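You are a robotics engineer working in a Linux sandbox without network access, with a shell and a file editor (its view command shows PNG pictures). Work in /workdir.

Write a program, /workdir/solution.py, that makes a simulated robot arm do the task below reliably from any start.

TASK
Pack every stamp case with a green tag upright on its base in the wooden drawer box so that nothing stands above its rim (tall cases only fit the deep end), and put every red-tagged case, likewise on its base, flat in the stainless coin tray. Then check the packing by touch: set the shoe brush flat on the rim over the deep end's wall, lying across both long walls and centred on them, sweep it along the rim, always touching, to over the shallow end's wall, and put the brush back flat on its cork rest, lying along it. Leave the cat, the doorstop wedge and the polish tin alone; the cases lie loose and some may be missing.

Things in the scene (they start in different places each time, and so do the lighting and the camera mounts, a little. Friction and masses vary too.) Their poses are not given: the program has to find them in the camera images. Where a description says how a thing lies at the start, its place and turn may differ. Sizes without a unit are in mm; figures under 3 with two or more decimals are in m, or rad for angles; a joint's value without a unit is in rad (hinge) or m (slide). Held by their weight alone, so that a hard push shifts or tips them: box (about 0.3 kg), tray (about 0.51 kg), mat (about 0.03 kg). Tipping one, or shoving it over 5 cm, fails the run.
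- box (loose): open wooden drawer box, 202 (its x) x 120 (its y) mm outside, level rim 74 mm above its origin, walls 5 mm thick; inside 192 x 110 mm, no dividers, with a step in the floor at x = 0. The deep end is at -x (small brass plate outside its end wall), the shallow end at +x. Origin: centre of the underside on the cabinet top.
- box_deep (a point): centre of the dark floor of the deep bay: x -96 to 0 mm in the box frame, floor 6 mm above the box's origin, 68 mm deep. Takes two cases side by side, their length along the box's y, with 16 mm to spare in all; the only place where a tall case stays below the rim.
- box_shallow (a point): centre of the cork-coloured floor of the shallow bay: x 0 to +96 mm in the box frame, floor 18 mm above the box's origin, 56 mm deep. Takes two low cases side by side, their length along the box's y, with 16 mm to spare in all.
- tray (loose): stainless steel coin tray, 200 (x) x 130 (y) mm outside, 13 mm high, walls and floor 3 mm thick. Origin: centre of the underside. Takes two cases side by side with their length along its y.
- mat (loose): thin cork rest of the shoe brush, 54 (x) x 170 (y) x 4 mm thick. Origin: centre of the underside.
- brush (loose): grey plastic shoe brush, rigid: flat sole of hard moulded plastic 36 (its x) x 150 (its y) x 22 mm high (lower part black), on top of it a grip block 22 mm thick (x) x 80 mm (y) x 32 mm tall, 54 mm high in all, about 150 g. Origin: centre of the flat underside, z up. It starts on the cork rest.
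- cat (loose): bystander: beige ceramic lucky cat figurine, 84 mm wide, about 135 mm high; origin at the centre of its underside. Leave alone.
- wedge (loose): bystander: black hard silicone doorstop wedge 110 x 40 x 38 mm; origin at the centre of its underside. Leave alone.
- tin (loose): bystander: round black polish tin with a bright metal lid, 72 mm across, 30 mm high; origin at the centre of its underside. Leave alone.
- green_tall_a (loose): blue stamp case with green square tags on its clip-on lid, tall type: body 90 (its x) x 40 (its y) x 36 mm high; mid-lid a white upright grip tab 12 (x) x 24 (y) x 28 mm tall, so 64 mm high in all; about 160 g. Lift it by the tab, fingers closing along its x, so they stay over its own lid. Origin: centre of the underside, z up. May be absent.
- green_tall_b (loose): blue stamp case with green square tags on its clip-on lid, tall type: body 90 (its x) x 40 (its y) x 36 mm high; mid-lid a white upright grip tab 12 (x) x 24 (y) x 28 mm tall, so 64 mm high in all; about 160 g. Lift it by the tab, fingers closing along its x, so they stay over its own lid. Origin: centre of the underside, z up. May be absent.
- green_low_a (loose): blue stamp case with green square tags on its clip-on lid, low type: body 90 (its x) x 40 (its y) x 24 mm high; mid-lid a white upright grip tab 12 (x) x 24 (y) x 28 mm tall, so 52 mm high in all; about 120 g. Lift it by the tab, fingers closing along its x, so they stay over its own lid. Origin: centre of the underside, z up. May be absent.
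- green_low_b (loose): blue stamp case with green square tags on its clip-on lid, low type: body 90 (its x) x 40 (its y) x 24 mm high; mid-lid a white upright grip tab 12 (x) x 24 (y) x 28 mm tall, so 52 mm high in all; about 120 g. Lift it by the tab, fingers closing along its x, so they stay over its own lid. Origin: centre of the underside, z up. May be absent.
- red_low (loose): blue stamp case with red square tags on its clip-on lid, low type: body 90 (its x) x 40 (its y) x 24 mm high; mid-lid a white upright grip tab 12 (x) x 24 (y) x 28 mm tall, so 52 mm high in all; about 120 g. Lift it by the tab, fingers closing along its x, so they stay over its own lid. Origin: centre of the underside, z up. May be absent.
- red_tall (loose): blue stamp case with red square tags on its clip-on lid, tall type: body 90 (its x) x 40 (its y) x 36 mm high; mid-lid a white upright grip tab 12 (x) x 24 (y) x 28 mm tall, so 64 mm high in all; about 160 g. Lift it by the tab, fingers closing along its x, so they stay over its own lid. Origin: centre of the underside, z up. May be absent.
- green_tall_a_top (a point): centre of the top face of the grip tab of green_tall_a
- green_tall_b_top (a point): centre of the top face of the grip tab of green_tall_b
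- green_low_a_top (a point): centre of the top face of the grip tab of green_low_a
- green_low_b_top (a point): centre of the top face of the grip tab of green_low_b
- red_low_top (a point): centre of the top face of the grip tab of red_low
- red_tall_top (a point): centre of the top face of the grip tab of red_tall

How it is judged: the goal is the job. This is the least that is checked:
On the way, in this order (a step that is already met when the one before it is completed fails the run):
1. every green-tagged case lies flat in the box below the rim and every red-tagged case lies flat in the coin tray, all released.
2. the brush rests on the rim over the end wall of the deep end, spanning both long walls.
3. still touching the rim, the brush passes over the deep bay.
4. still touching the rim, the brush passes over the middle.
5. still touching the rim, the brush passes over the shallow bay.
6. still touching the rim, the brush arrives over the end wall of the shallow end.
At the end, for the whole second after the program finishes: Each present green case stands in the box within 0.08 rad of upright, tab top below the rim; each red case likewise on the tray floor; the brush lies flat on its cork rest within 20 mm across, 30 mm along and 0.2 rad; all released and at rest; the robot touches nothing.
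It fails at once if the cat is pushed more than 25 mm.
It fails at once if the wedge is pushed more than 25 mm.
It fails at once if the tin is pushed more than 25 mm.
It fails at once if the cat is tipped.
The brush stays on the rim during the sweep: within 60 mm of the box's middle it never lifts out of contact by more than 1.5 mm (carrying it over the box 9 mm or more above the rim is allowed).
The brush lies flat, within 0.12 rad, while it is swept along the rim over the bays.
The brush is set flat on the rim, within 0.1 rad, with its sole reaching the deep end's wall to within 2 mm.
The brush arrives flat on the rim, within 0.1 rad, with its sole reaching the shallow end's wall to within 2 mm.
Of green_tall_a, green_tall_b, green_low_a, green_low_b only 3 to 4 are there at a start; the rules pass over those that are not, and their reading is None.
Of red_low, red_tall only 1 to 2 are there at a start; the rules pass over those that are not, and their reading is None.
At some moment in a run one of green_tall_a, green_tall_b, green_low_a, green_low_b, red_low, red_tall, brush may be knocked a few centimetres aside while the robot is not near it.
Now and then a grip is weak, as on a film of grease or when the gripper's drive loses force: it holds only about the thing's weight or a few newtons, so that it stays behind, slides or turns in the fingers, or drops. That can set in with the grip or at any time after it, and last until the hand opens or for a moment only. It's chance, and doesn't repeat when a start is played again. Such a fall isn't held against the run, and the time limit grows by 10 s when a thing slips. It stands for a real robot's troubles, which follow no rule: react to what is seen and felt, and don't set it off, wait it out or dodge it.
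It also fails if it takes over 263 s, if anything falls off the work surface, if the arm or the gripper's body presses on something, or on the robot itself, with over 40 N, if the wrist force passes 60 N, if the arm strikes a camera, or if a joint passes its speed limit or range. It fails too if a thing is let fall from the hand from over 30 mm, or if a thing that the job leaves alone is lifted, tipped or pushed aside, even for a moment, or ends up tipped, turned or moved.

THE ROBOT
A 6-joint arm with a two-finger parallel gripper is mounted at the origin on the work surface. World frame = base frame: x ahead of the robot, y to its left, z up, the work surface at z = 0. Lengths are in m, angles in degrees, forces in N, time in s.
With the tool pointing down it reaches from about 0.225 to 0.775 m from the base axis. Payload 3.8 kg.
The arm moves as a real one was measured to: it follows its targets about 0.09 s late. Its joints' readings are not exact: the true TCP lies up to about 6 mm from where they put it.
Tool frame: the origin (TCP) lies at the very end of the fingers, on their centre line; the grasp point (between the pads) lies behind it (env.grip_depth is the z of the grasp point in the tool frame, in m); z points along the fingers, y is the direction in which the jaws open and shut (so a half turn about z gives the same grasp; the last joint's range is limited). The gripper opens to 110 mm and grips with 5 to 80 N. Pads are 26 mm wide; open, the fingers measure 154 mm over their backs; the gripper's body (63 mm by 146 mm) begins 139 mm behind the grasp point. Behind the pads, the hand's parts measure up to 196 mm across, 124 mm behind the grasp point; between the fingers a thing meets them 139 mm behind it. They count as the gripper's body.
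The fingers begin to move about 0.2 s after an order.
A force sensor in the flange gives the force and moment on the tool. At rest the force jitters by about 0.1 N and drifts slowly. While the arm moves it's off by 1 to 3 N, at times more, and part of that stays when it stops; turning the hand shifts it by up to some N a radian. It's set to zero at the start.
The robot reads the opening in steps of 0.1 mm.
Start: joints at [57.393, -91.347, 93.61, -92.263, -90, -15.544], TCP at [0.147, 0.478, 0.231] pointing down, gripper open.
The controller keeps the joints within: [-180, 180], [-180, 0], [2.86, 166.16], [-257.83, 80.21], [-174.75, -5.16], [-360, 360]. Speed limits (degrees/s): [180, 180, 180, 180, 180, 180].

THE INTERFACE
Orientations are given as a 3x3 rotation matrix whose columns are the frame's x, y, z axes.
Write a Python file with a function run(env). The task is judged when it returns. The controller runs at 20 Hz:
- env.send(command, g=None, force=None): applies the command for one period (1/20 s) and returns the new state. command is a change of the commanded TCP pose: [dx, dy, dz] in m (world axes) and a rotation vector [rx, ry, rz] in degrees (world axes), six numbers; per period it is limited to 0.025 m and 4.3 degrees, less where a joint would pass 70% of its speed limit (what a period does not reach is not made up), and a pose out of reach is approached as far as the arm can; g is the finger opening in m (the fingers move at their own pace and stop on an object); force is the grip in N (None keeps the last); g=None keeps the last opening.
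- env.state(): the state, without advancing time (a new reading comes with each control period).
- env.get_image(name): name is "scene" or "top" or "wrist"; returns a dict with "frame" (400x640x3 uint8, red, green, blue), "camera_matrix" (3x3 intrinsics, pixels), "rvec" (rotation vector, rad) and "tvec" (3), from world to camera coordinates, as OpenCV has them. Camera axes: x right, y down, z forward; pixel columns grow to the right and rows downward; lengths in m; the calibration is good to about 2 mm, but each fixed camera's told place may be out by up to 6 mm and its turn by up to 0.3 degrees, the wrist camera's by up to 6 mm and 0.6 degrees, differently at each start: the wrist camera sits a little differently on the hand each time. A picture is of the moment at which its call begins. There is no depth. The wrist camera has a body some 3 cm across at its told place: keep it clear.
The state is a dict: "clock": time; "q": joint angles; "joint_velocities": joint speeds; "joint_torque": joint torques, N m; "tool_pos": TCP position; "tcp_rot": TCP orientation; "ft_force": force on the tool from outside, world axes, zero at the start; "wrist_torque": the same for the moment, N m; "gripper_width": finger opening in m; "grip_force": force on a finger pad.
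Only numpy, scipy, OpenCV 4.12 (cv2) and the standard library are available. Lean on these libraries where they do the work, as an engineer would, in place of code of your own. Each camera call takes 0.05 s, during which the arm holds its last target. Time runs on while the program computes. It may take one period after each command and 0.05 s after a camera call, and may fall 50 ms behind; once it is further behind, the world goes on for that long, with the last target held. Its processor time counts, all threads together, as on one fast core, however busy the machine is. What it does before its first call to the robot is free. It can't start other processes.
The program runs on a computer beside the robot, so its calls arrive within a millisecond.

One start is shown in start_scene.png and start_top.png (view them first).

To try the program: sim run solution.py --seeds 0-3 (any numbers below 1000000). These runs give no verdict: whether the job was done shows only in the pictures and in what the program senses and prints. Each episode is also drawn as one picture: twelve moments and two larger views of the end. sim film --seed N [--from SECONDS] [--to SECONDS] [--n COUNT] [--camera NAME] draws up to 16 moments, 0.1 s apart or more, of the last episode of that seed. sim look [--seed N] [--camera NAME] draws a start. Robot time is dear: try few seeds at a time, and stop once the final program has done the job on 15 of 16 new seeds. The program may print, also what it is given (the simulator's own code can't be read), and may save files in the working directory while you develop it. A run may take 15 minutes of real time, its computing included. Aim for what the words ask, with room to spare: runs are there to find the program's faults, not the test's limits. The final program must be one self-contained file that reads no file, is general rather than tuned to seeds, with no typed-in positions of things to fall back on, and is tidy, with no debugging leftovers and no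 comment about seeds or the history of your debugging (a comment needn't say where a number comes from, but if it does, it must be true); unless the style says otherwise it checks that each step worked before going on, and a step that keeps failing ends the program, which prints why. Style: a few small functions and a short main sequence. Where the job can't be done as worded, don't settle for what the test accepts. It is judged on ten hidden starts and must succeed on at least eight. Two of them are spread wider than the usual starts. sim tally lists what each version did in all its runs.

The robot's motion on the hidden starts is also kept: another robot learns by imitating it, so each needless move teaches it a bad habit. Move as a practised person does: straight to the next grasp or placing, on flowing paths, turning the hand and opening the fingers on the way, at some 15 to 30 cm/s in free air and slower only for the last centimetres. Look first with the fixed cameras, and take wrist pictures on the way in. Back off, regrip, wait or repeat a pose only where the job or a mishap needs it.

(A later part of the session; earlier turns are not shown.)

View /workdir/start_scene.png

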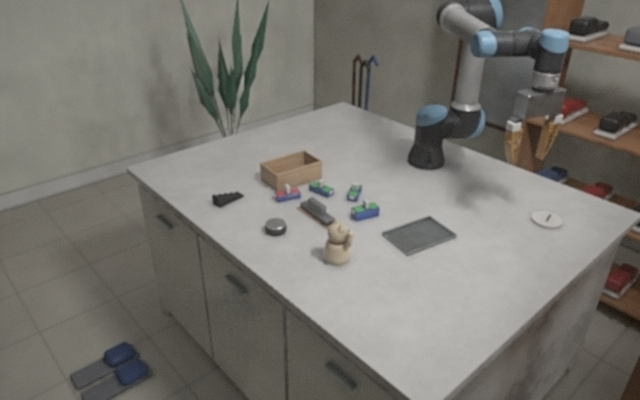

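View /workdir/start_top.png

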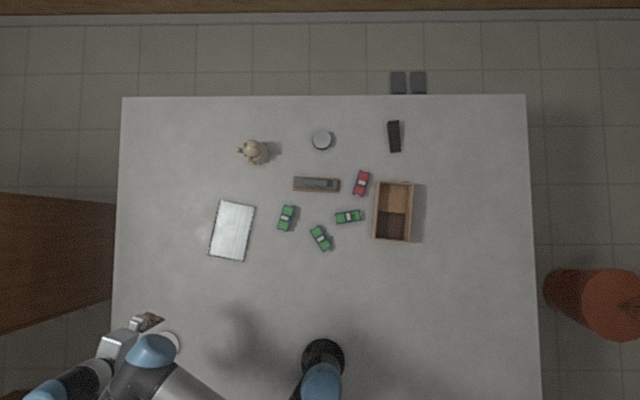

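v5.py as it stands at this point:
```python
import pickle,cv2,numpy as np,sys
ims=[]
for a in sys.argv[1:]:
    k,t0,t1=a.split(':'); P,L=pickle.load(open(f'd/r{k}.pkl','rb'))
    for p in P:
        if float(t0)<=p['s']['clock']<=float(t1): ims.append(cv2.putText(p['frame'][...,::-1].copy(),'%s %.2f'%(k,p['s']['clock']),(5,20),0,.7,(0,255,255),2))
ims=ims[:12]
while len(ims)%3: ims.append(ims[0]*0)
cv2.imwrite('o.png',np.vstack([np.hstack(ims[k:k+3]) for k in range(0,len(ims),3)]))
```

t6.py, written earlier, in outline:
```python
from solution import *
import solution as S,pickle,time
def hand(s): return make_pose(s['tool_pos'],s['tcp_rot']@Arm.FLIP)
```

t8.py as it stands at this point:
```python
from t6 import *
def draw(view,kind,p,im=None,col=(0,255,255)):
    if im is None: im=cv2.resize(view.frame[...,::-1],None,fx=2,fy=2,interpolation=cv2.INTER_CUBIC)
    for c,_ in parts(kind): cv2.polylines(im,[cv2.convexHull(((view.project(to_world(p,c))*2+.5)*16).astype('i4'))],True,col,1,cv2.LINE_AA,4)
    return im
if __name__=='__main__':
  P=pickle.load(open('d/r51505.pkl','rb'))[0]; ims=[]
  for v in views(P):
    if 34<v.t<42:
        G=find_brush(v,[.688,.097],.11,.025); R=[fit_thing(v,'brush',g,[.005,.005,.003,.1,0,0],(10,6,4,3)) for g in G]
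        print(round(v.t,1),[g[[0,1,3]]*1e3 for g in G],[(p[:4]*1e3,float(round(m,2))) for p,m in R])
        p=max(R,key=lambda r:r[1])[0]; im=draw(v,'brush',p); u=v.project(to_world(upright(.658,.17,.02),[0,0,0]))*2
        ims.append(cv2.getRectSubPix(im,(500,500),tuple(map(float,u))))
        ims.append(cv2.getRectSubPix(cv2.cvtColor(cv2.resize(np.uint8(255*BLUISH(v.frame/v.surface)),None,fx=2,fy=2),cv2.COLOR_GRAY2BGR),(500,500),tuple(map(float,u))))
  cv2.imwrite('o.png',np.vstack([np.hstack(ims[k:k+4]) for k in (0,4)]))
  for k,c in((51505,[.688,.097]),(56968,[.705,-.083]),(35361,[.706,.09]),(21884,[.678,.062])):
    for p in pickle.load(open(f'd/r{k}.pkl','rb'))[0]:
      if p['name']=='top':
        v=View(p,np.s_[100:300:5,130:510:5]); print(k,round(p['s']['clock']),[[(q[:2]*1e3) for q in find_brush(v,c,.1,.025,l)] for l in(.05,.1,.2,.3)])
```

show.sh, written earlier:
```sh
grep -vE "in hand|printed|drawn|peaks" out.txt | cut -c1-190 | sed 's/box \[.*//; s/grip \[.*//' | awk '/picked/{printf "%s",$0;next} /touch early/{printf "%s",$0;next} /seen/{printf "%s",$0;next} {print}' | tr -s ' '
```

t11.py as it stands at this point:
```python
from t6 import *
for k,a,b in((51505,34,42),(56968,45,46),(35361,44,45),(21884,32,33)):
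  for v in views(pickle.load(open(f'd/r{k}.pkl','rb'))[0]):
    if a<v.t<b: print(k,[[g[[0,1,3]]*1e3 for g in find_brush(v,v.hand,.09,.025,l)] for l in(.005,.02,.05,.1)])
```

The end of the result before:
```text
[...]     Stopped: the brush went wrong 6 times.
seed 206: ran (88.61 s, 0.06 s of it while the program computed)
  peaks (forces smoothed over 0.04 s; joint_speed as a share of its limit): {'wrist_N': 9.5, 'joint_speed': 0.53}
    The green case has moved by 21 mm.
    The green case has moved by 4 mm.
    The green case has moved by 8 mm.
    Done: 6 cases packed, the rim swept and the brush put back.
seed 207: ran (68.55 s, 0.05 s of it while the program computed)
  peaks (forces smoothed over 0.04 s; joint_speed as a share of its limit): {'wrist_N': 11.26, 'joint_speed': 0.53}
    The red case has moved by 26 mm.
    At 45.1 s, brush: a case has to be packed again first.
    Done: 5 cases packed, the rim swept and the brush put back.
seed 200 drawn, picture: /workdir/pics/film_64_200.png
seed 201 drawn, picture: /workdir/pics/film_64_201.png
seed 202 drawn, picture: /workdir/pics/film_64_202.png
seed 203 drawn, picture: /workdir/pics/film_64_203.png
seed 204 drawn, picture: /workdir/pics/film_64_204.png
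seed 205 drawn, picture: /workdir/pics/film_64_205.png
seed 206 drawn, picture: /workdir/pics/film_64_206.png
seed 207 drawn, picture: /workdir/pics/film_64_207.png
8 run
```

```bash
cd /workdir; cat solution.py hook.py > dev.py; sim run dev.py --seeds 202,204,205 > out.txt; sh show.sh
```

View /workdir/pics/film_64_205.png

View /workdir/pics/film_64_206.png

```text
seed 202: ran (91.82 s, 0.07 s of it while the program computed)
 2.9 seen green [486.9, -3.6, 23.3, 1223.6, 0.0, 0.0] 4.1 picked lid 23.9 0.024 8.5 touch early 0.9 F 7.8 8.9 released [70.0, -0.1, 53.4, 1571.3, -6.5, 12.9] 
 11.2 seen green [560.3, -80.9, 24.2, -1186.6, 0.0, 0.0] 12.4 picked lid 24.7 0.024 The green case has moved by 11 mm.
 At 14.5 s, green case: there is no free place for it.
 19.1 touch early 0.4 F 8.5 19.5 released [31.9, -469.0, 31.7, -1275.1, -8.1, 2.6] 
 22.6 seen green [544.5, 386.9, 40.7, -1487.8, 0.0, 0.0] 23.8 picked lid 40.7 0.024 26.6 touch early -1.5 F 9.6 27.0 released [69.8, -0.1, 39.6, -1570.0, 1.3, -8.6] 
 29.3 seen green [560.6, -81.3, 24.1, -1185.9, 0.0, 0.0] 30.5 picked lid 24.6 0.024 The green case has moved by 16 mm.
 At 32.6 s, green case: there is no free place for it.
 37.2 touch early 0.5 F 8.4 37.6 released [14.5, -469.8, 22.0, -1314.6, -4.9, -9.5] 
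 40.8 seen green [541.9, 400.6, 42.1, -1469.0, 0.0, 0.0] 41.9 picked lid 42.1 0.024 44.3 touch early 4.7 F 3.6 44.7 released [70.1, 0.1, 40.6, -1569.6, -4.1, -17.9] 
 47.0 seen green [560.5, -81.3, 24.1, -1186.7, 0.0, 0.0] 48.1 picked lid 24.6 0.024 52.9 touch early 0.3 F 6.3 53.3 released [23.8, 0.1, 40.9, -1568.0, -6.2, -14.9] 
 55.7 seen green [432.6, -80.2, 35.3, -421.5, 0.0, 0.0] 56.8 picked lid 35.4 0.036 61.8 touch early -0.2 F 5.5 62.2 released [-70.7, 0.1, 40.2, -1569.1, 0.6, -10.4] 
 63.9 seen red [428.1, 105.6, 35.5, 451.0, 0.0, 0.0] 65.0 picked lid 35.5 0.036 68.6 touch early -0.5 F 9.7 69.0 released [-36.1, -0.3, 39.1, 1571.1, 9.5, 4.5] 
 71.2 seen red [575.1, 131.0, 24.5, -547.0, 0.0, 0.0] 72.4 picked lid 24.7 0.024 76.1 touch early -0.2 F 7.0 76.5 released [35.7, -0.0, 27.8, -1568.6, -7.4, -17.3] 
 78.5 seen brush [677.6, 27.6, 26.3, -21.2, 0.0, 0.0] 79.6 picked lid 26.3 0.022 83.3 touch early -1.1 F 9.4 86.4 sweep F [8.0, 5.0, 6.0, 6.0, 7.0, 6.0, 8.0, 8.0, 7.0, 8.0, 9.0, 8.0] z [102.2, 102.3, 102.6, 102.9, 103.3] Fh 1.8 mat [678.7, 26.3, -0.0, 11.9]
 89.7 touch early -0.2 F 7.9 90.1 released [-0.1, 0.4, 28.2, -2.5, -2.6, 12.6] 
 Done: 5 cases packed, the rim swept and the brush put back.
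 log 29577
seed 204: ran (75.13 s, 0.17 s of it while the program computed)
 3.0 seen green [558.3, 33.6, 36.1, -832.1, 0.0, 0.0] 4.1 picked lid 36.2 0.036 8.8 touch early 0.3 F 6.3 9.2 released [-70.7, 0.1, 40.3, -1569.7, 6.1, 6.6] 
 11.8 seen green [551.6, -79.9, 35.7, 1169.9, 0.0, 0.0] 12.9 picked lid 36.1 0.036 18.1 touch early 0.4 F 7.4 18.5 released [-25.3, 0.3, 40.2, 1573.2, 5.5, -3.9] 
 21.7 seen green [634.1, -212.0, 24.6, -1016.5, 0.0, 0.0] 22.9 picked lid 24.8 0.024 28.4 touch early 0.8 F 6.5 28.8 released [70.1, 0.1, 40.9, -1570.0, 1.3, 2.5] 
 30.3 seen red [678.0, 148.0, 37.6, -893.8, 0.0, 0.0] 31.4 picked lid 37.4 0.036 35.8 touch early 0.9 F 6.2 36.2 released [-36.3, -0.2, 40.8, -1570.2, 5.1, -21.6] 
 38.2 seen red [432.2, -82.8, 24.0, 48.5, 0.0, 0.0] 39.4 picked lid 24.3 0.024 At 39.7 s, red case: it slipped out of the fingers.
 41.0 seen red [431.9, -82.9, 24.1, 54.0, 0.0, 0.0] 42.1 picked lid 24.1 0.024 45.6 touch early 1.7 F 5.0 46.0 released [35.8, -0.2, 29.0, 1568.7, 2.7, 10.1] 
 48.0 seen brush [701.7, -54.7, 26.2, -78.5, 0.0, 0.0] 49.2 picked lid 26.2 0.022 The green case has moved by 6 mm.
 At 52.3 s, brush: the wrist camera does not find the box.
 At 52.6 s, brush: the wrist camera does not find the box.
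 57.8 touch early -0.2 F 7.1 58.2 released [-1.2, 0.3, 29.4, -8.6, 0.8, 32.1] 
 58.6 seen brush [702.7, -49.9, 26.2, -88.8, 0.0, 0.0] 59.7 picked lid 26.2 0.022 At 62.9 s, brush: the wrist camera does not find the box.
 At 63.1 s, brush: the wrist camera does not find the box.
 68.3 touch early -0.2 F 6.0 68.7 released [-1.1, 0.2, 29.7, -7.5, 2.5, 32.2] 
 69.1 seen brush [703.3, -50.0, 26.2, -89.7, 0.0, 0.0] 70.3 picked lid 26.2 0.022 At 73.4 s, brush: the wrist camera does not find the box.
 At 73.7 s, brush: the wrist camera does not find the box.
 Stopped: the brush went wrong 6 times.
 log 12883
seed 205: ran (58.04 s, 0.29 s of it while the program computed)
 2.1 seen green [478.0, 199.0, 35.4, 165.5, 0.0, 0.0] 3.2 picked lid 36.3 0.036 7.5 touch early 0.7 F 4.5 8.0 released [-70.3, -0.1, 40.6, 1571.5, -8.5, -0.4] 
 9.6 seen green [438.0, 18.6, 24.1, 996.8, 0.0, 0.0] 10.8 picked lid 23.9 0.024 14.9 touch early 1.7 F 5.3 15.3 released [70.1, 0.1, 41.2, 1572.2, 2.1, -2.9] 
 17.6 seen green [671.9, -26.1, 22.9, 1166.4, 0.0, 0.0] The green case has moved by 29 mm.
 18.8 picked lid 24.3 0.024 The green case has moved by 4 mm.
 22.9 touch early 0.1 F 7.6 23.4 released [24.1, -0.1, 40.7, 1572.0, -12.4, -3.6] 
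 24.4 seen green [550.0, 307.6, 40.9, 1421.0, 0.0, 0.0] 26.1 seen red [525.1, -69.6, 36.6, 1275.5, 0.0, 0.0] 27.1 picked lid 36.7 0.036 30.1 touch early 0.8 F 7.0 30.4 released [-35.5, -0.1, 40.3, 1569.7, 4.6, -1.4] 
 31.6 seen red [648.0, -151.3, 26.0, -1350.6, 0.0, 0.0] 32.8 picked lid 26.0 0.024 35.7 touch early -2.5 F 3.5 36.1 released [36.1, 0.1, 28.7, -1573.5, 1.6, 3.1] 
 38.2 seen brush [585.0, 90.5, 26.3, -13.4, 0.0, 0.0] 39.4 picked lid 26.3 0.022 At 41.0 s, brush: the wrist camera does not find the box.
 At 41.3 s, brush: the wrist camera does not find the box.
 45.0 touch early -0.2 F 7.8 45.5 released [-0.6, 0.2, 29.5, -2.4, 1.4, 40.7] 
 45.9 seen brush [582.5, 84.1, 26.3, -6.8, 0.0, 0.0] 47.0 picked lid 26.3 0.022 At 48.6 s, brush: the wrist camera does not find the box.
 At 48.9 s, brush: the wrist camera does not find the box.
 52.6 touch early -0.2 F 8.0 53.0 released [-0.9, 0.1, 28.6, -5.2, -12.4, 32.7] 
 53.4 seen brush [581.9, 83.5, 26.3, -5.2, 0.0, 0.0] 54.6 picked lid 26.3 0.022 At 56.2 s, brush: the wrist camera does not find the box.
 At 56.5 s, brush: the wrist camera does not find the box.
 Stopped: the brush went wrong 6 times.
 log 74059
3 run
```

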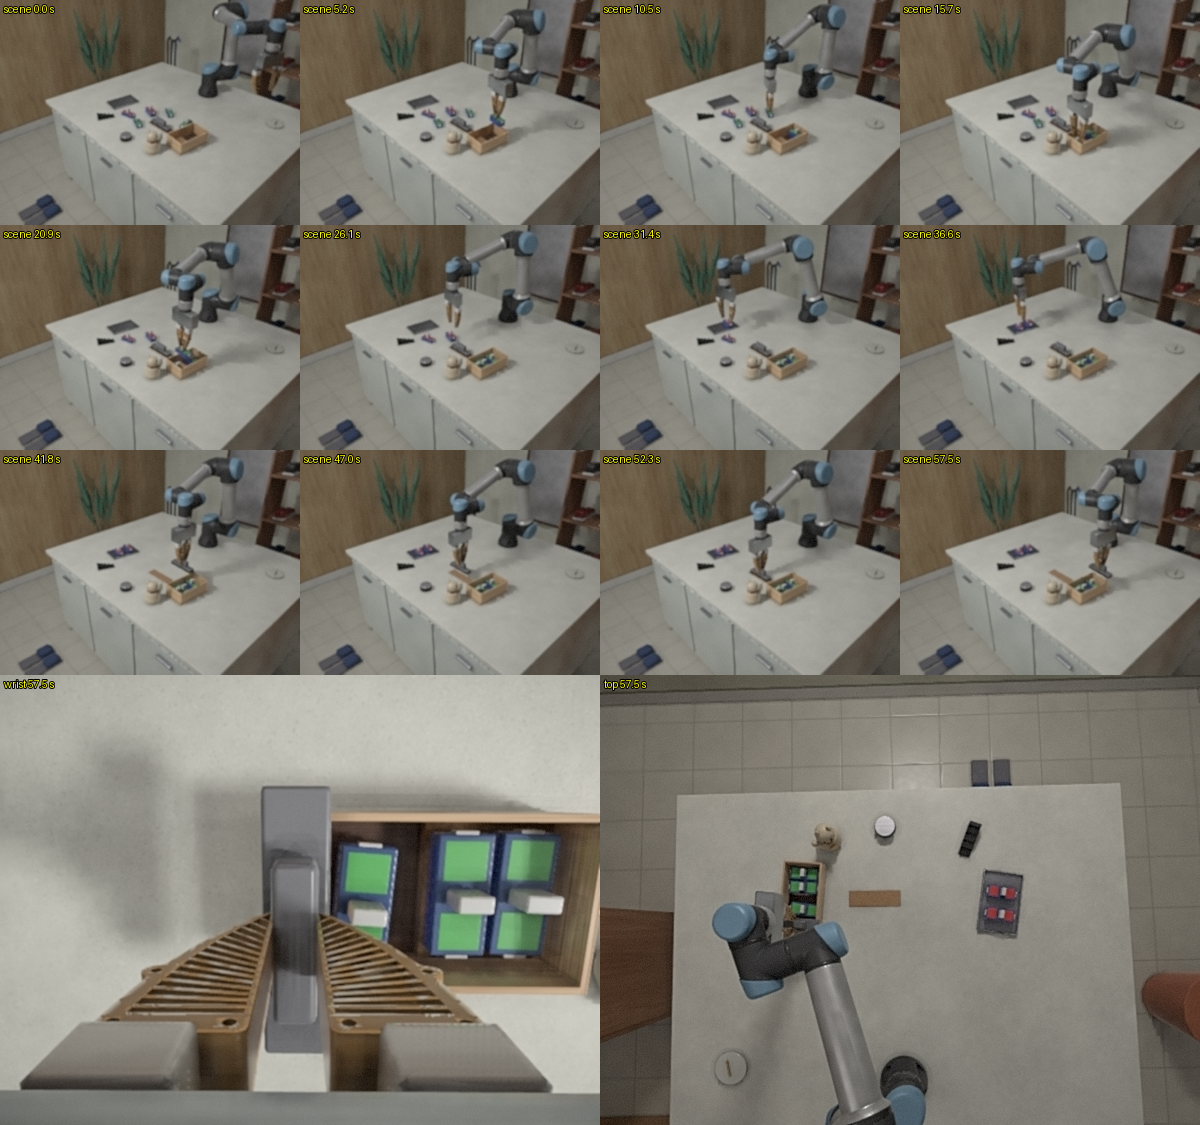

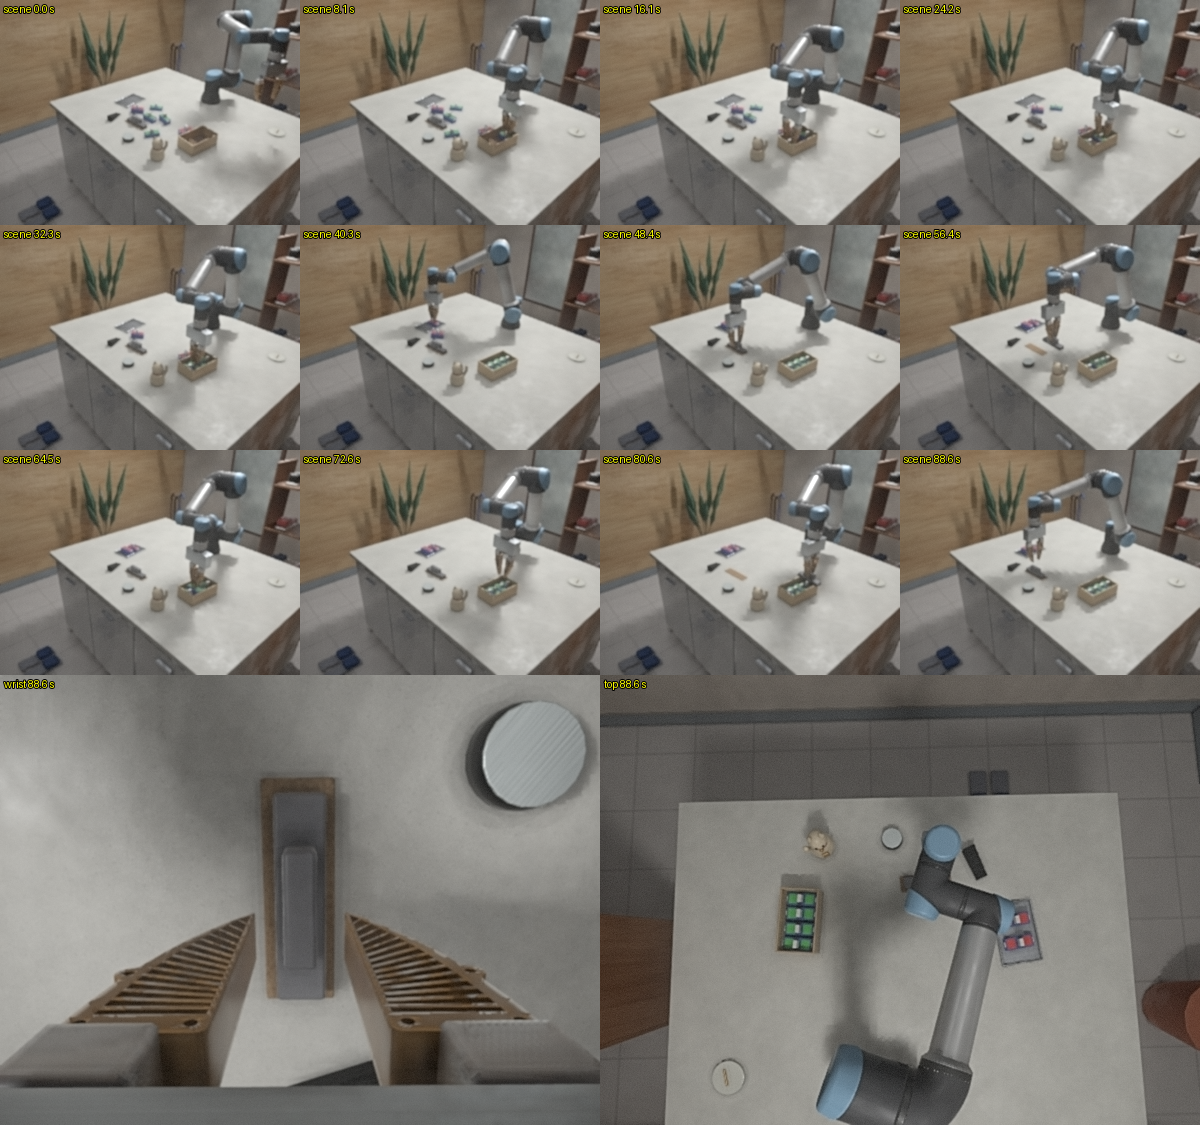

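```bash
cd /workdir; grep -E "seed|released" out.txt | sed 's/released \[[^]]*\]//' | tr '\n' ' ' | tr -s ' '; python3 v5.py 29577:5.5:8.9 29577:13.5:14.6 29577:31.5:32.7 12883:51:52.4 74059:40:41.1
```

View /workdir/o.png

```text
seed 202: ran (91.82 s, 0.07 s of it while the program computed) 8.9 box [475.2, 381.6, -10.1, 81.4] 19.5 box [486.2, 383.5, -7.3, 90.2] 27.0 box [477.6, 378.9, 3.0, 81.5] 37.6 box [485.7, 383.3, 2.6, 128.4] 44.7 box [485.7, 384.0, 2.9, 121.8] 53.3 box [486.0, 384.0, 2.1, 126.0] 62.2 box [485.9, 384.3, 2.2, 125.7] 69.0 box [485.9, 384.3, 2.2, 125.7] 76.5 box [485.9, 384.3, 2.2, 125.7] 90.1 box [488.8, 382.6, 3.0, 128.5] seed 204: ran (75.13 s, 0.17 s of it while the program computed) 9.2 box [502.2, 421.0, 2.6, 6185.8] 18.5 box [502.3, 420.6, 2.8, 6185.3] 28.8 box [502.8, 418.8, 2.8, 6196.5] 36.2 box [502.8, 418.8, 2.8, 6196.5] 46.0 box [502.8, 418.8, 2.8, 6196.5] 58.2 box [503.8, 418.6, 0.9, 6197.2] 68.7 box [503.8, 418.7, 0.5, 6196.9] seed 205: ran (58.04 s, 0.29 s of it while the program computed) 8.0 box [597.2, 315.8, 2.7, 6165.7] 15.3 box [596.7, 315.4, 3.1, 6166.0] 23.4 box [597.8, 312.5, 3.2, 6199.1] 30.4 box [597.8, 312.5, 3.2, 6199.1] 36.1 box [597.8, 312.5, 3.2, 6199.1] 45.5 box [596.1, 311.7, 3.9, 6199.7] 53.0 box [596.1, 311.7, 3.9, 6199.6] seed 202 drawn, picture: /workdir/pics/film_67_202.png seed 204 drawn, picture: /workdir/pics/film_67_204.png seed 205 drawn, picture: /workdir/pics/film_67_205.png
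```

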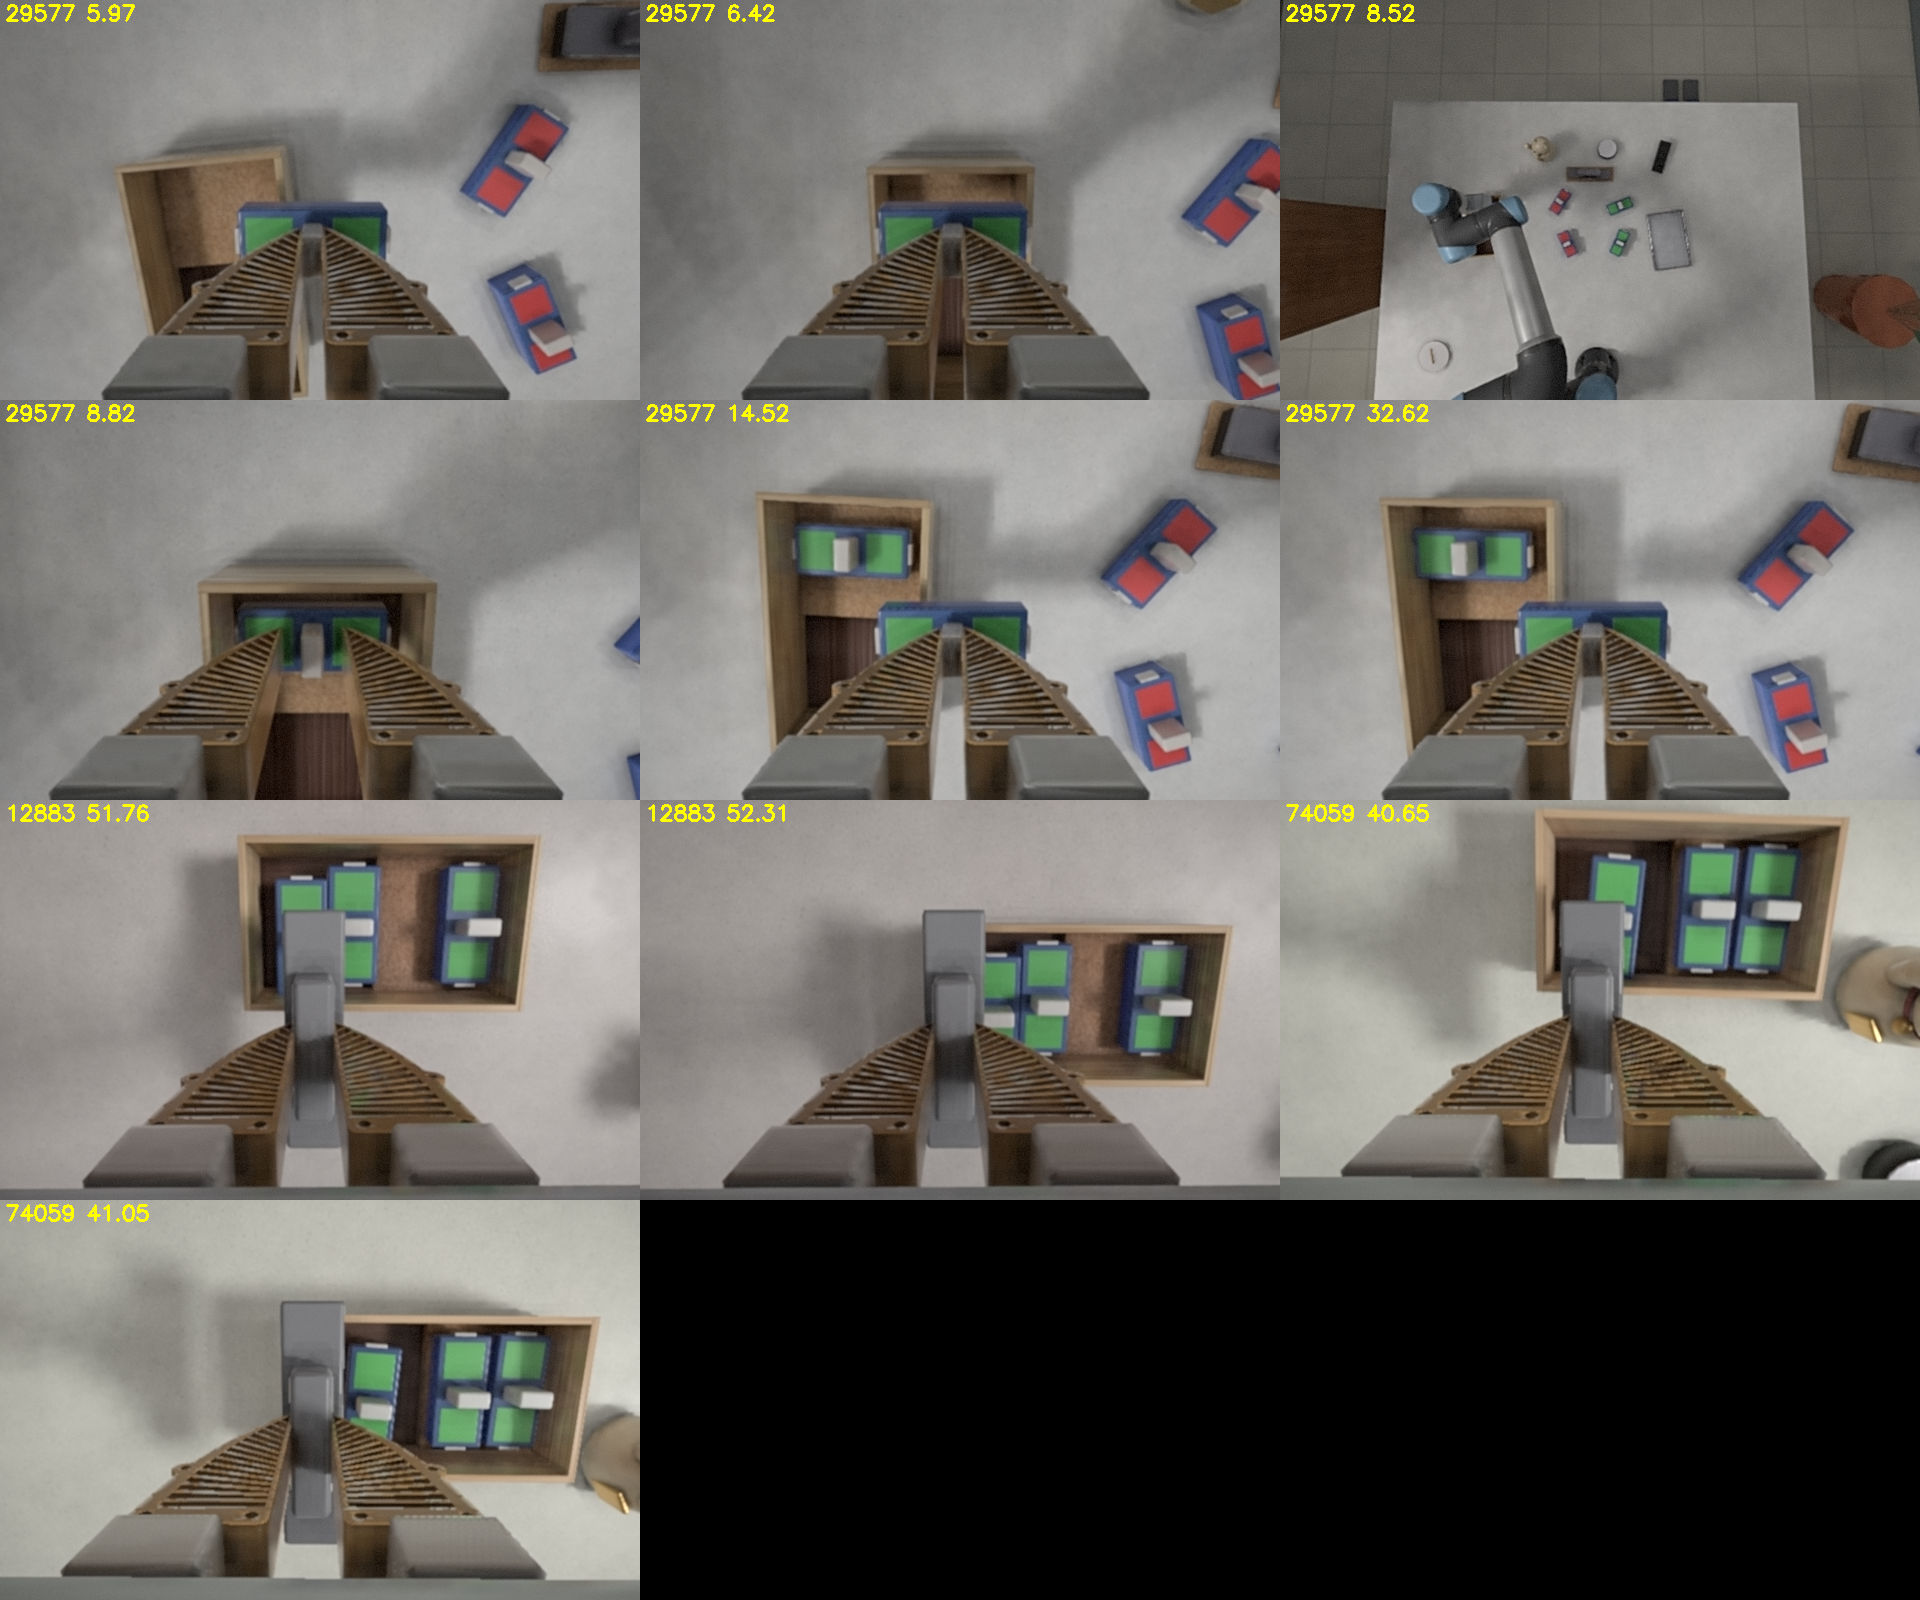

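```bash
cd /workdir; cat > t22.py <<'E'
from t6 import *
from t8 import draw
def get(k,t):
    P=pickle.load(open(f'd/r{k}.pkl','rb'))[0]
    return min(views(P),key=lambda v:abs(v.t-t)),P
ims=[]
for k,t,box,held in ((29577,5.97,(.4857,.3833,.0026,.09),'c'),(29577,6.42,(.4857,.3833,.0026,.09),'c'),(29577,14.52,(.4857,.3833,.0026,.09),'c'),(12883,52.31,(.5038,.4186,.002,6.197),'b'),(74059,41.05,(.5961,.3117,.003,6.1997),'b'),(74059,40.65,(.5961,.3117,.003,6.1997),'b')):
    v,P=get(k,t); box=upright(*box)
    g=compose(v.hand,upright(0,0,-.0068,np.pi/2))
    v.blockers.append(to_world(g,block(.094,.04,-.024,0) if held=='c' else block(.036,.15,-.022,0)))
    tv=View(P[1],np.s_[100:300:5,130:510:5]); print('top',find_box(tv)[0][:4]*1e3,v.surface)
    for s,r in (0.002, (6, 4, 3)), (0.01, (24, 10, 4, 3)):
        p,m=fit_thing(v,'box',box,[s,s,.003,8*s,0,0],r); print(k,t,s,p[:4]*1e3,round(m,2))
    im=cv2.resize(v.frame[...,::-1],None,fx=2,fy=2,interpolation=cv2.INTER_CUBIC)
    shape=[(to_world(p,c),col) for c,col in parts('box')]; w,n,o=outline_samples(v,shape); pts=w@np.vstack([c for c,_ in shape]); px=v.project(pts); seen=v.visible(pts)
    off=np.where(o==0,edge_offsets(v,px,n,BROWN,3),edge_offsets(v,px,n,bright,3))
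    for u,nn,of,s in zip(px,n,off,seen):
        if s:
            cv2.circle(im,tuple((u*2+.5).round().astype(int).tolist()),2,(255,0,0) if np.isfinite(of) else (0,0,255),-1)
            if np.isfinite(of): cv2.circle(im,tuple(((u+nn*of)*2+.5).round().astype(int).tolist()),1,(0,255,255),-1)
    c=v.project(p[:3]+[0,0,.07])*2; c[1]=np.clip(c[1],300,500)
    ims.append(cv2.getRectSubPix(im,(660,600),tuple(map(float,c))))
cv2.imwrite('o.png',np.vstack([np.hstack(ims[k:k+3]) for k in (0,3)]))
E
python3 t22.py
```

View /workdir/o.png

```text
top [487.9 376.6   0.   78.6] [151.2 150.5 148.7]
29577 5.97 0.002 [480.3 385.1  -8.8  85.9] 0.7
29577 5.97 0.01 [479.9 385.7 -10.4  86.2] 0.71
top [487.9 376.6   0.   78.6] [132.5 131.5 129.5]
29577 6.42 0.002 [486.4 379.8   2.5  79. ] 0.95
29577 6.42 0.01 [477.2 379.    2.7  80.3] 0.76
top [487.9 376.6   0.   78.6] [166.4 165.5 163.6]
29577 14.52 0.002 [486.3 379.5   1.8  85.6] 0.87
29577 14.52 0.01 [486.4 378.8   2.6  88.8] 0.66
top [ 507.3  412.4    0.  6176.2] [164.2 158.5 155.5]
12883 52.31 0.002 [ 504.   418.1    2.2 6197. ] 0.5
12883 52.31 0.01 [ 503.7  417.9    0.9 6188. ] 0.27
top [ 596.   316.7    0.  6162.3] [181.5 180.5 171.2]
74059 41.05 0.002 [ 596.2  311.7    4.1 6198.7] 0.71
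74059 41.05 0.01 [ 596.1  311.4    3.  6194.5] 0.11
top [ 596.   316.7    0.  6162.3] [176.5 175.5 166.4]
74059 40.65 0.002 [ 596.1  311.7    3.9 6199.6] 0.8
74059 40.65 0.01 [ 596.1  311.7    3.9 6199.6] 0.8
```

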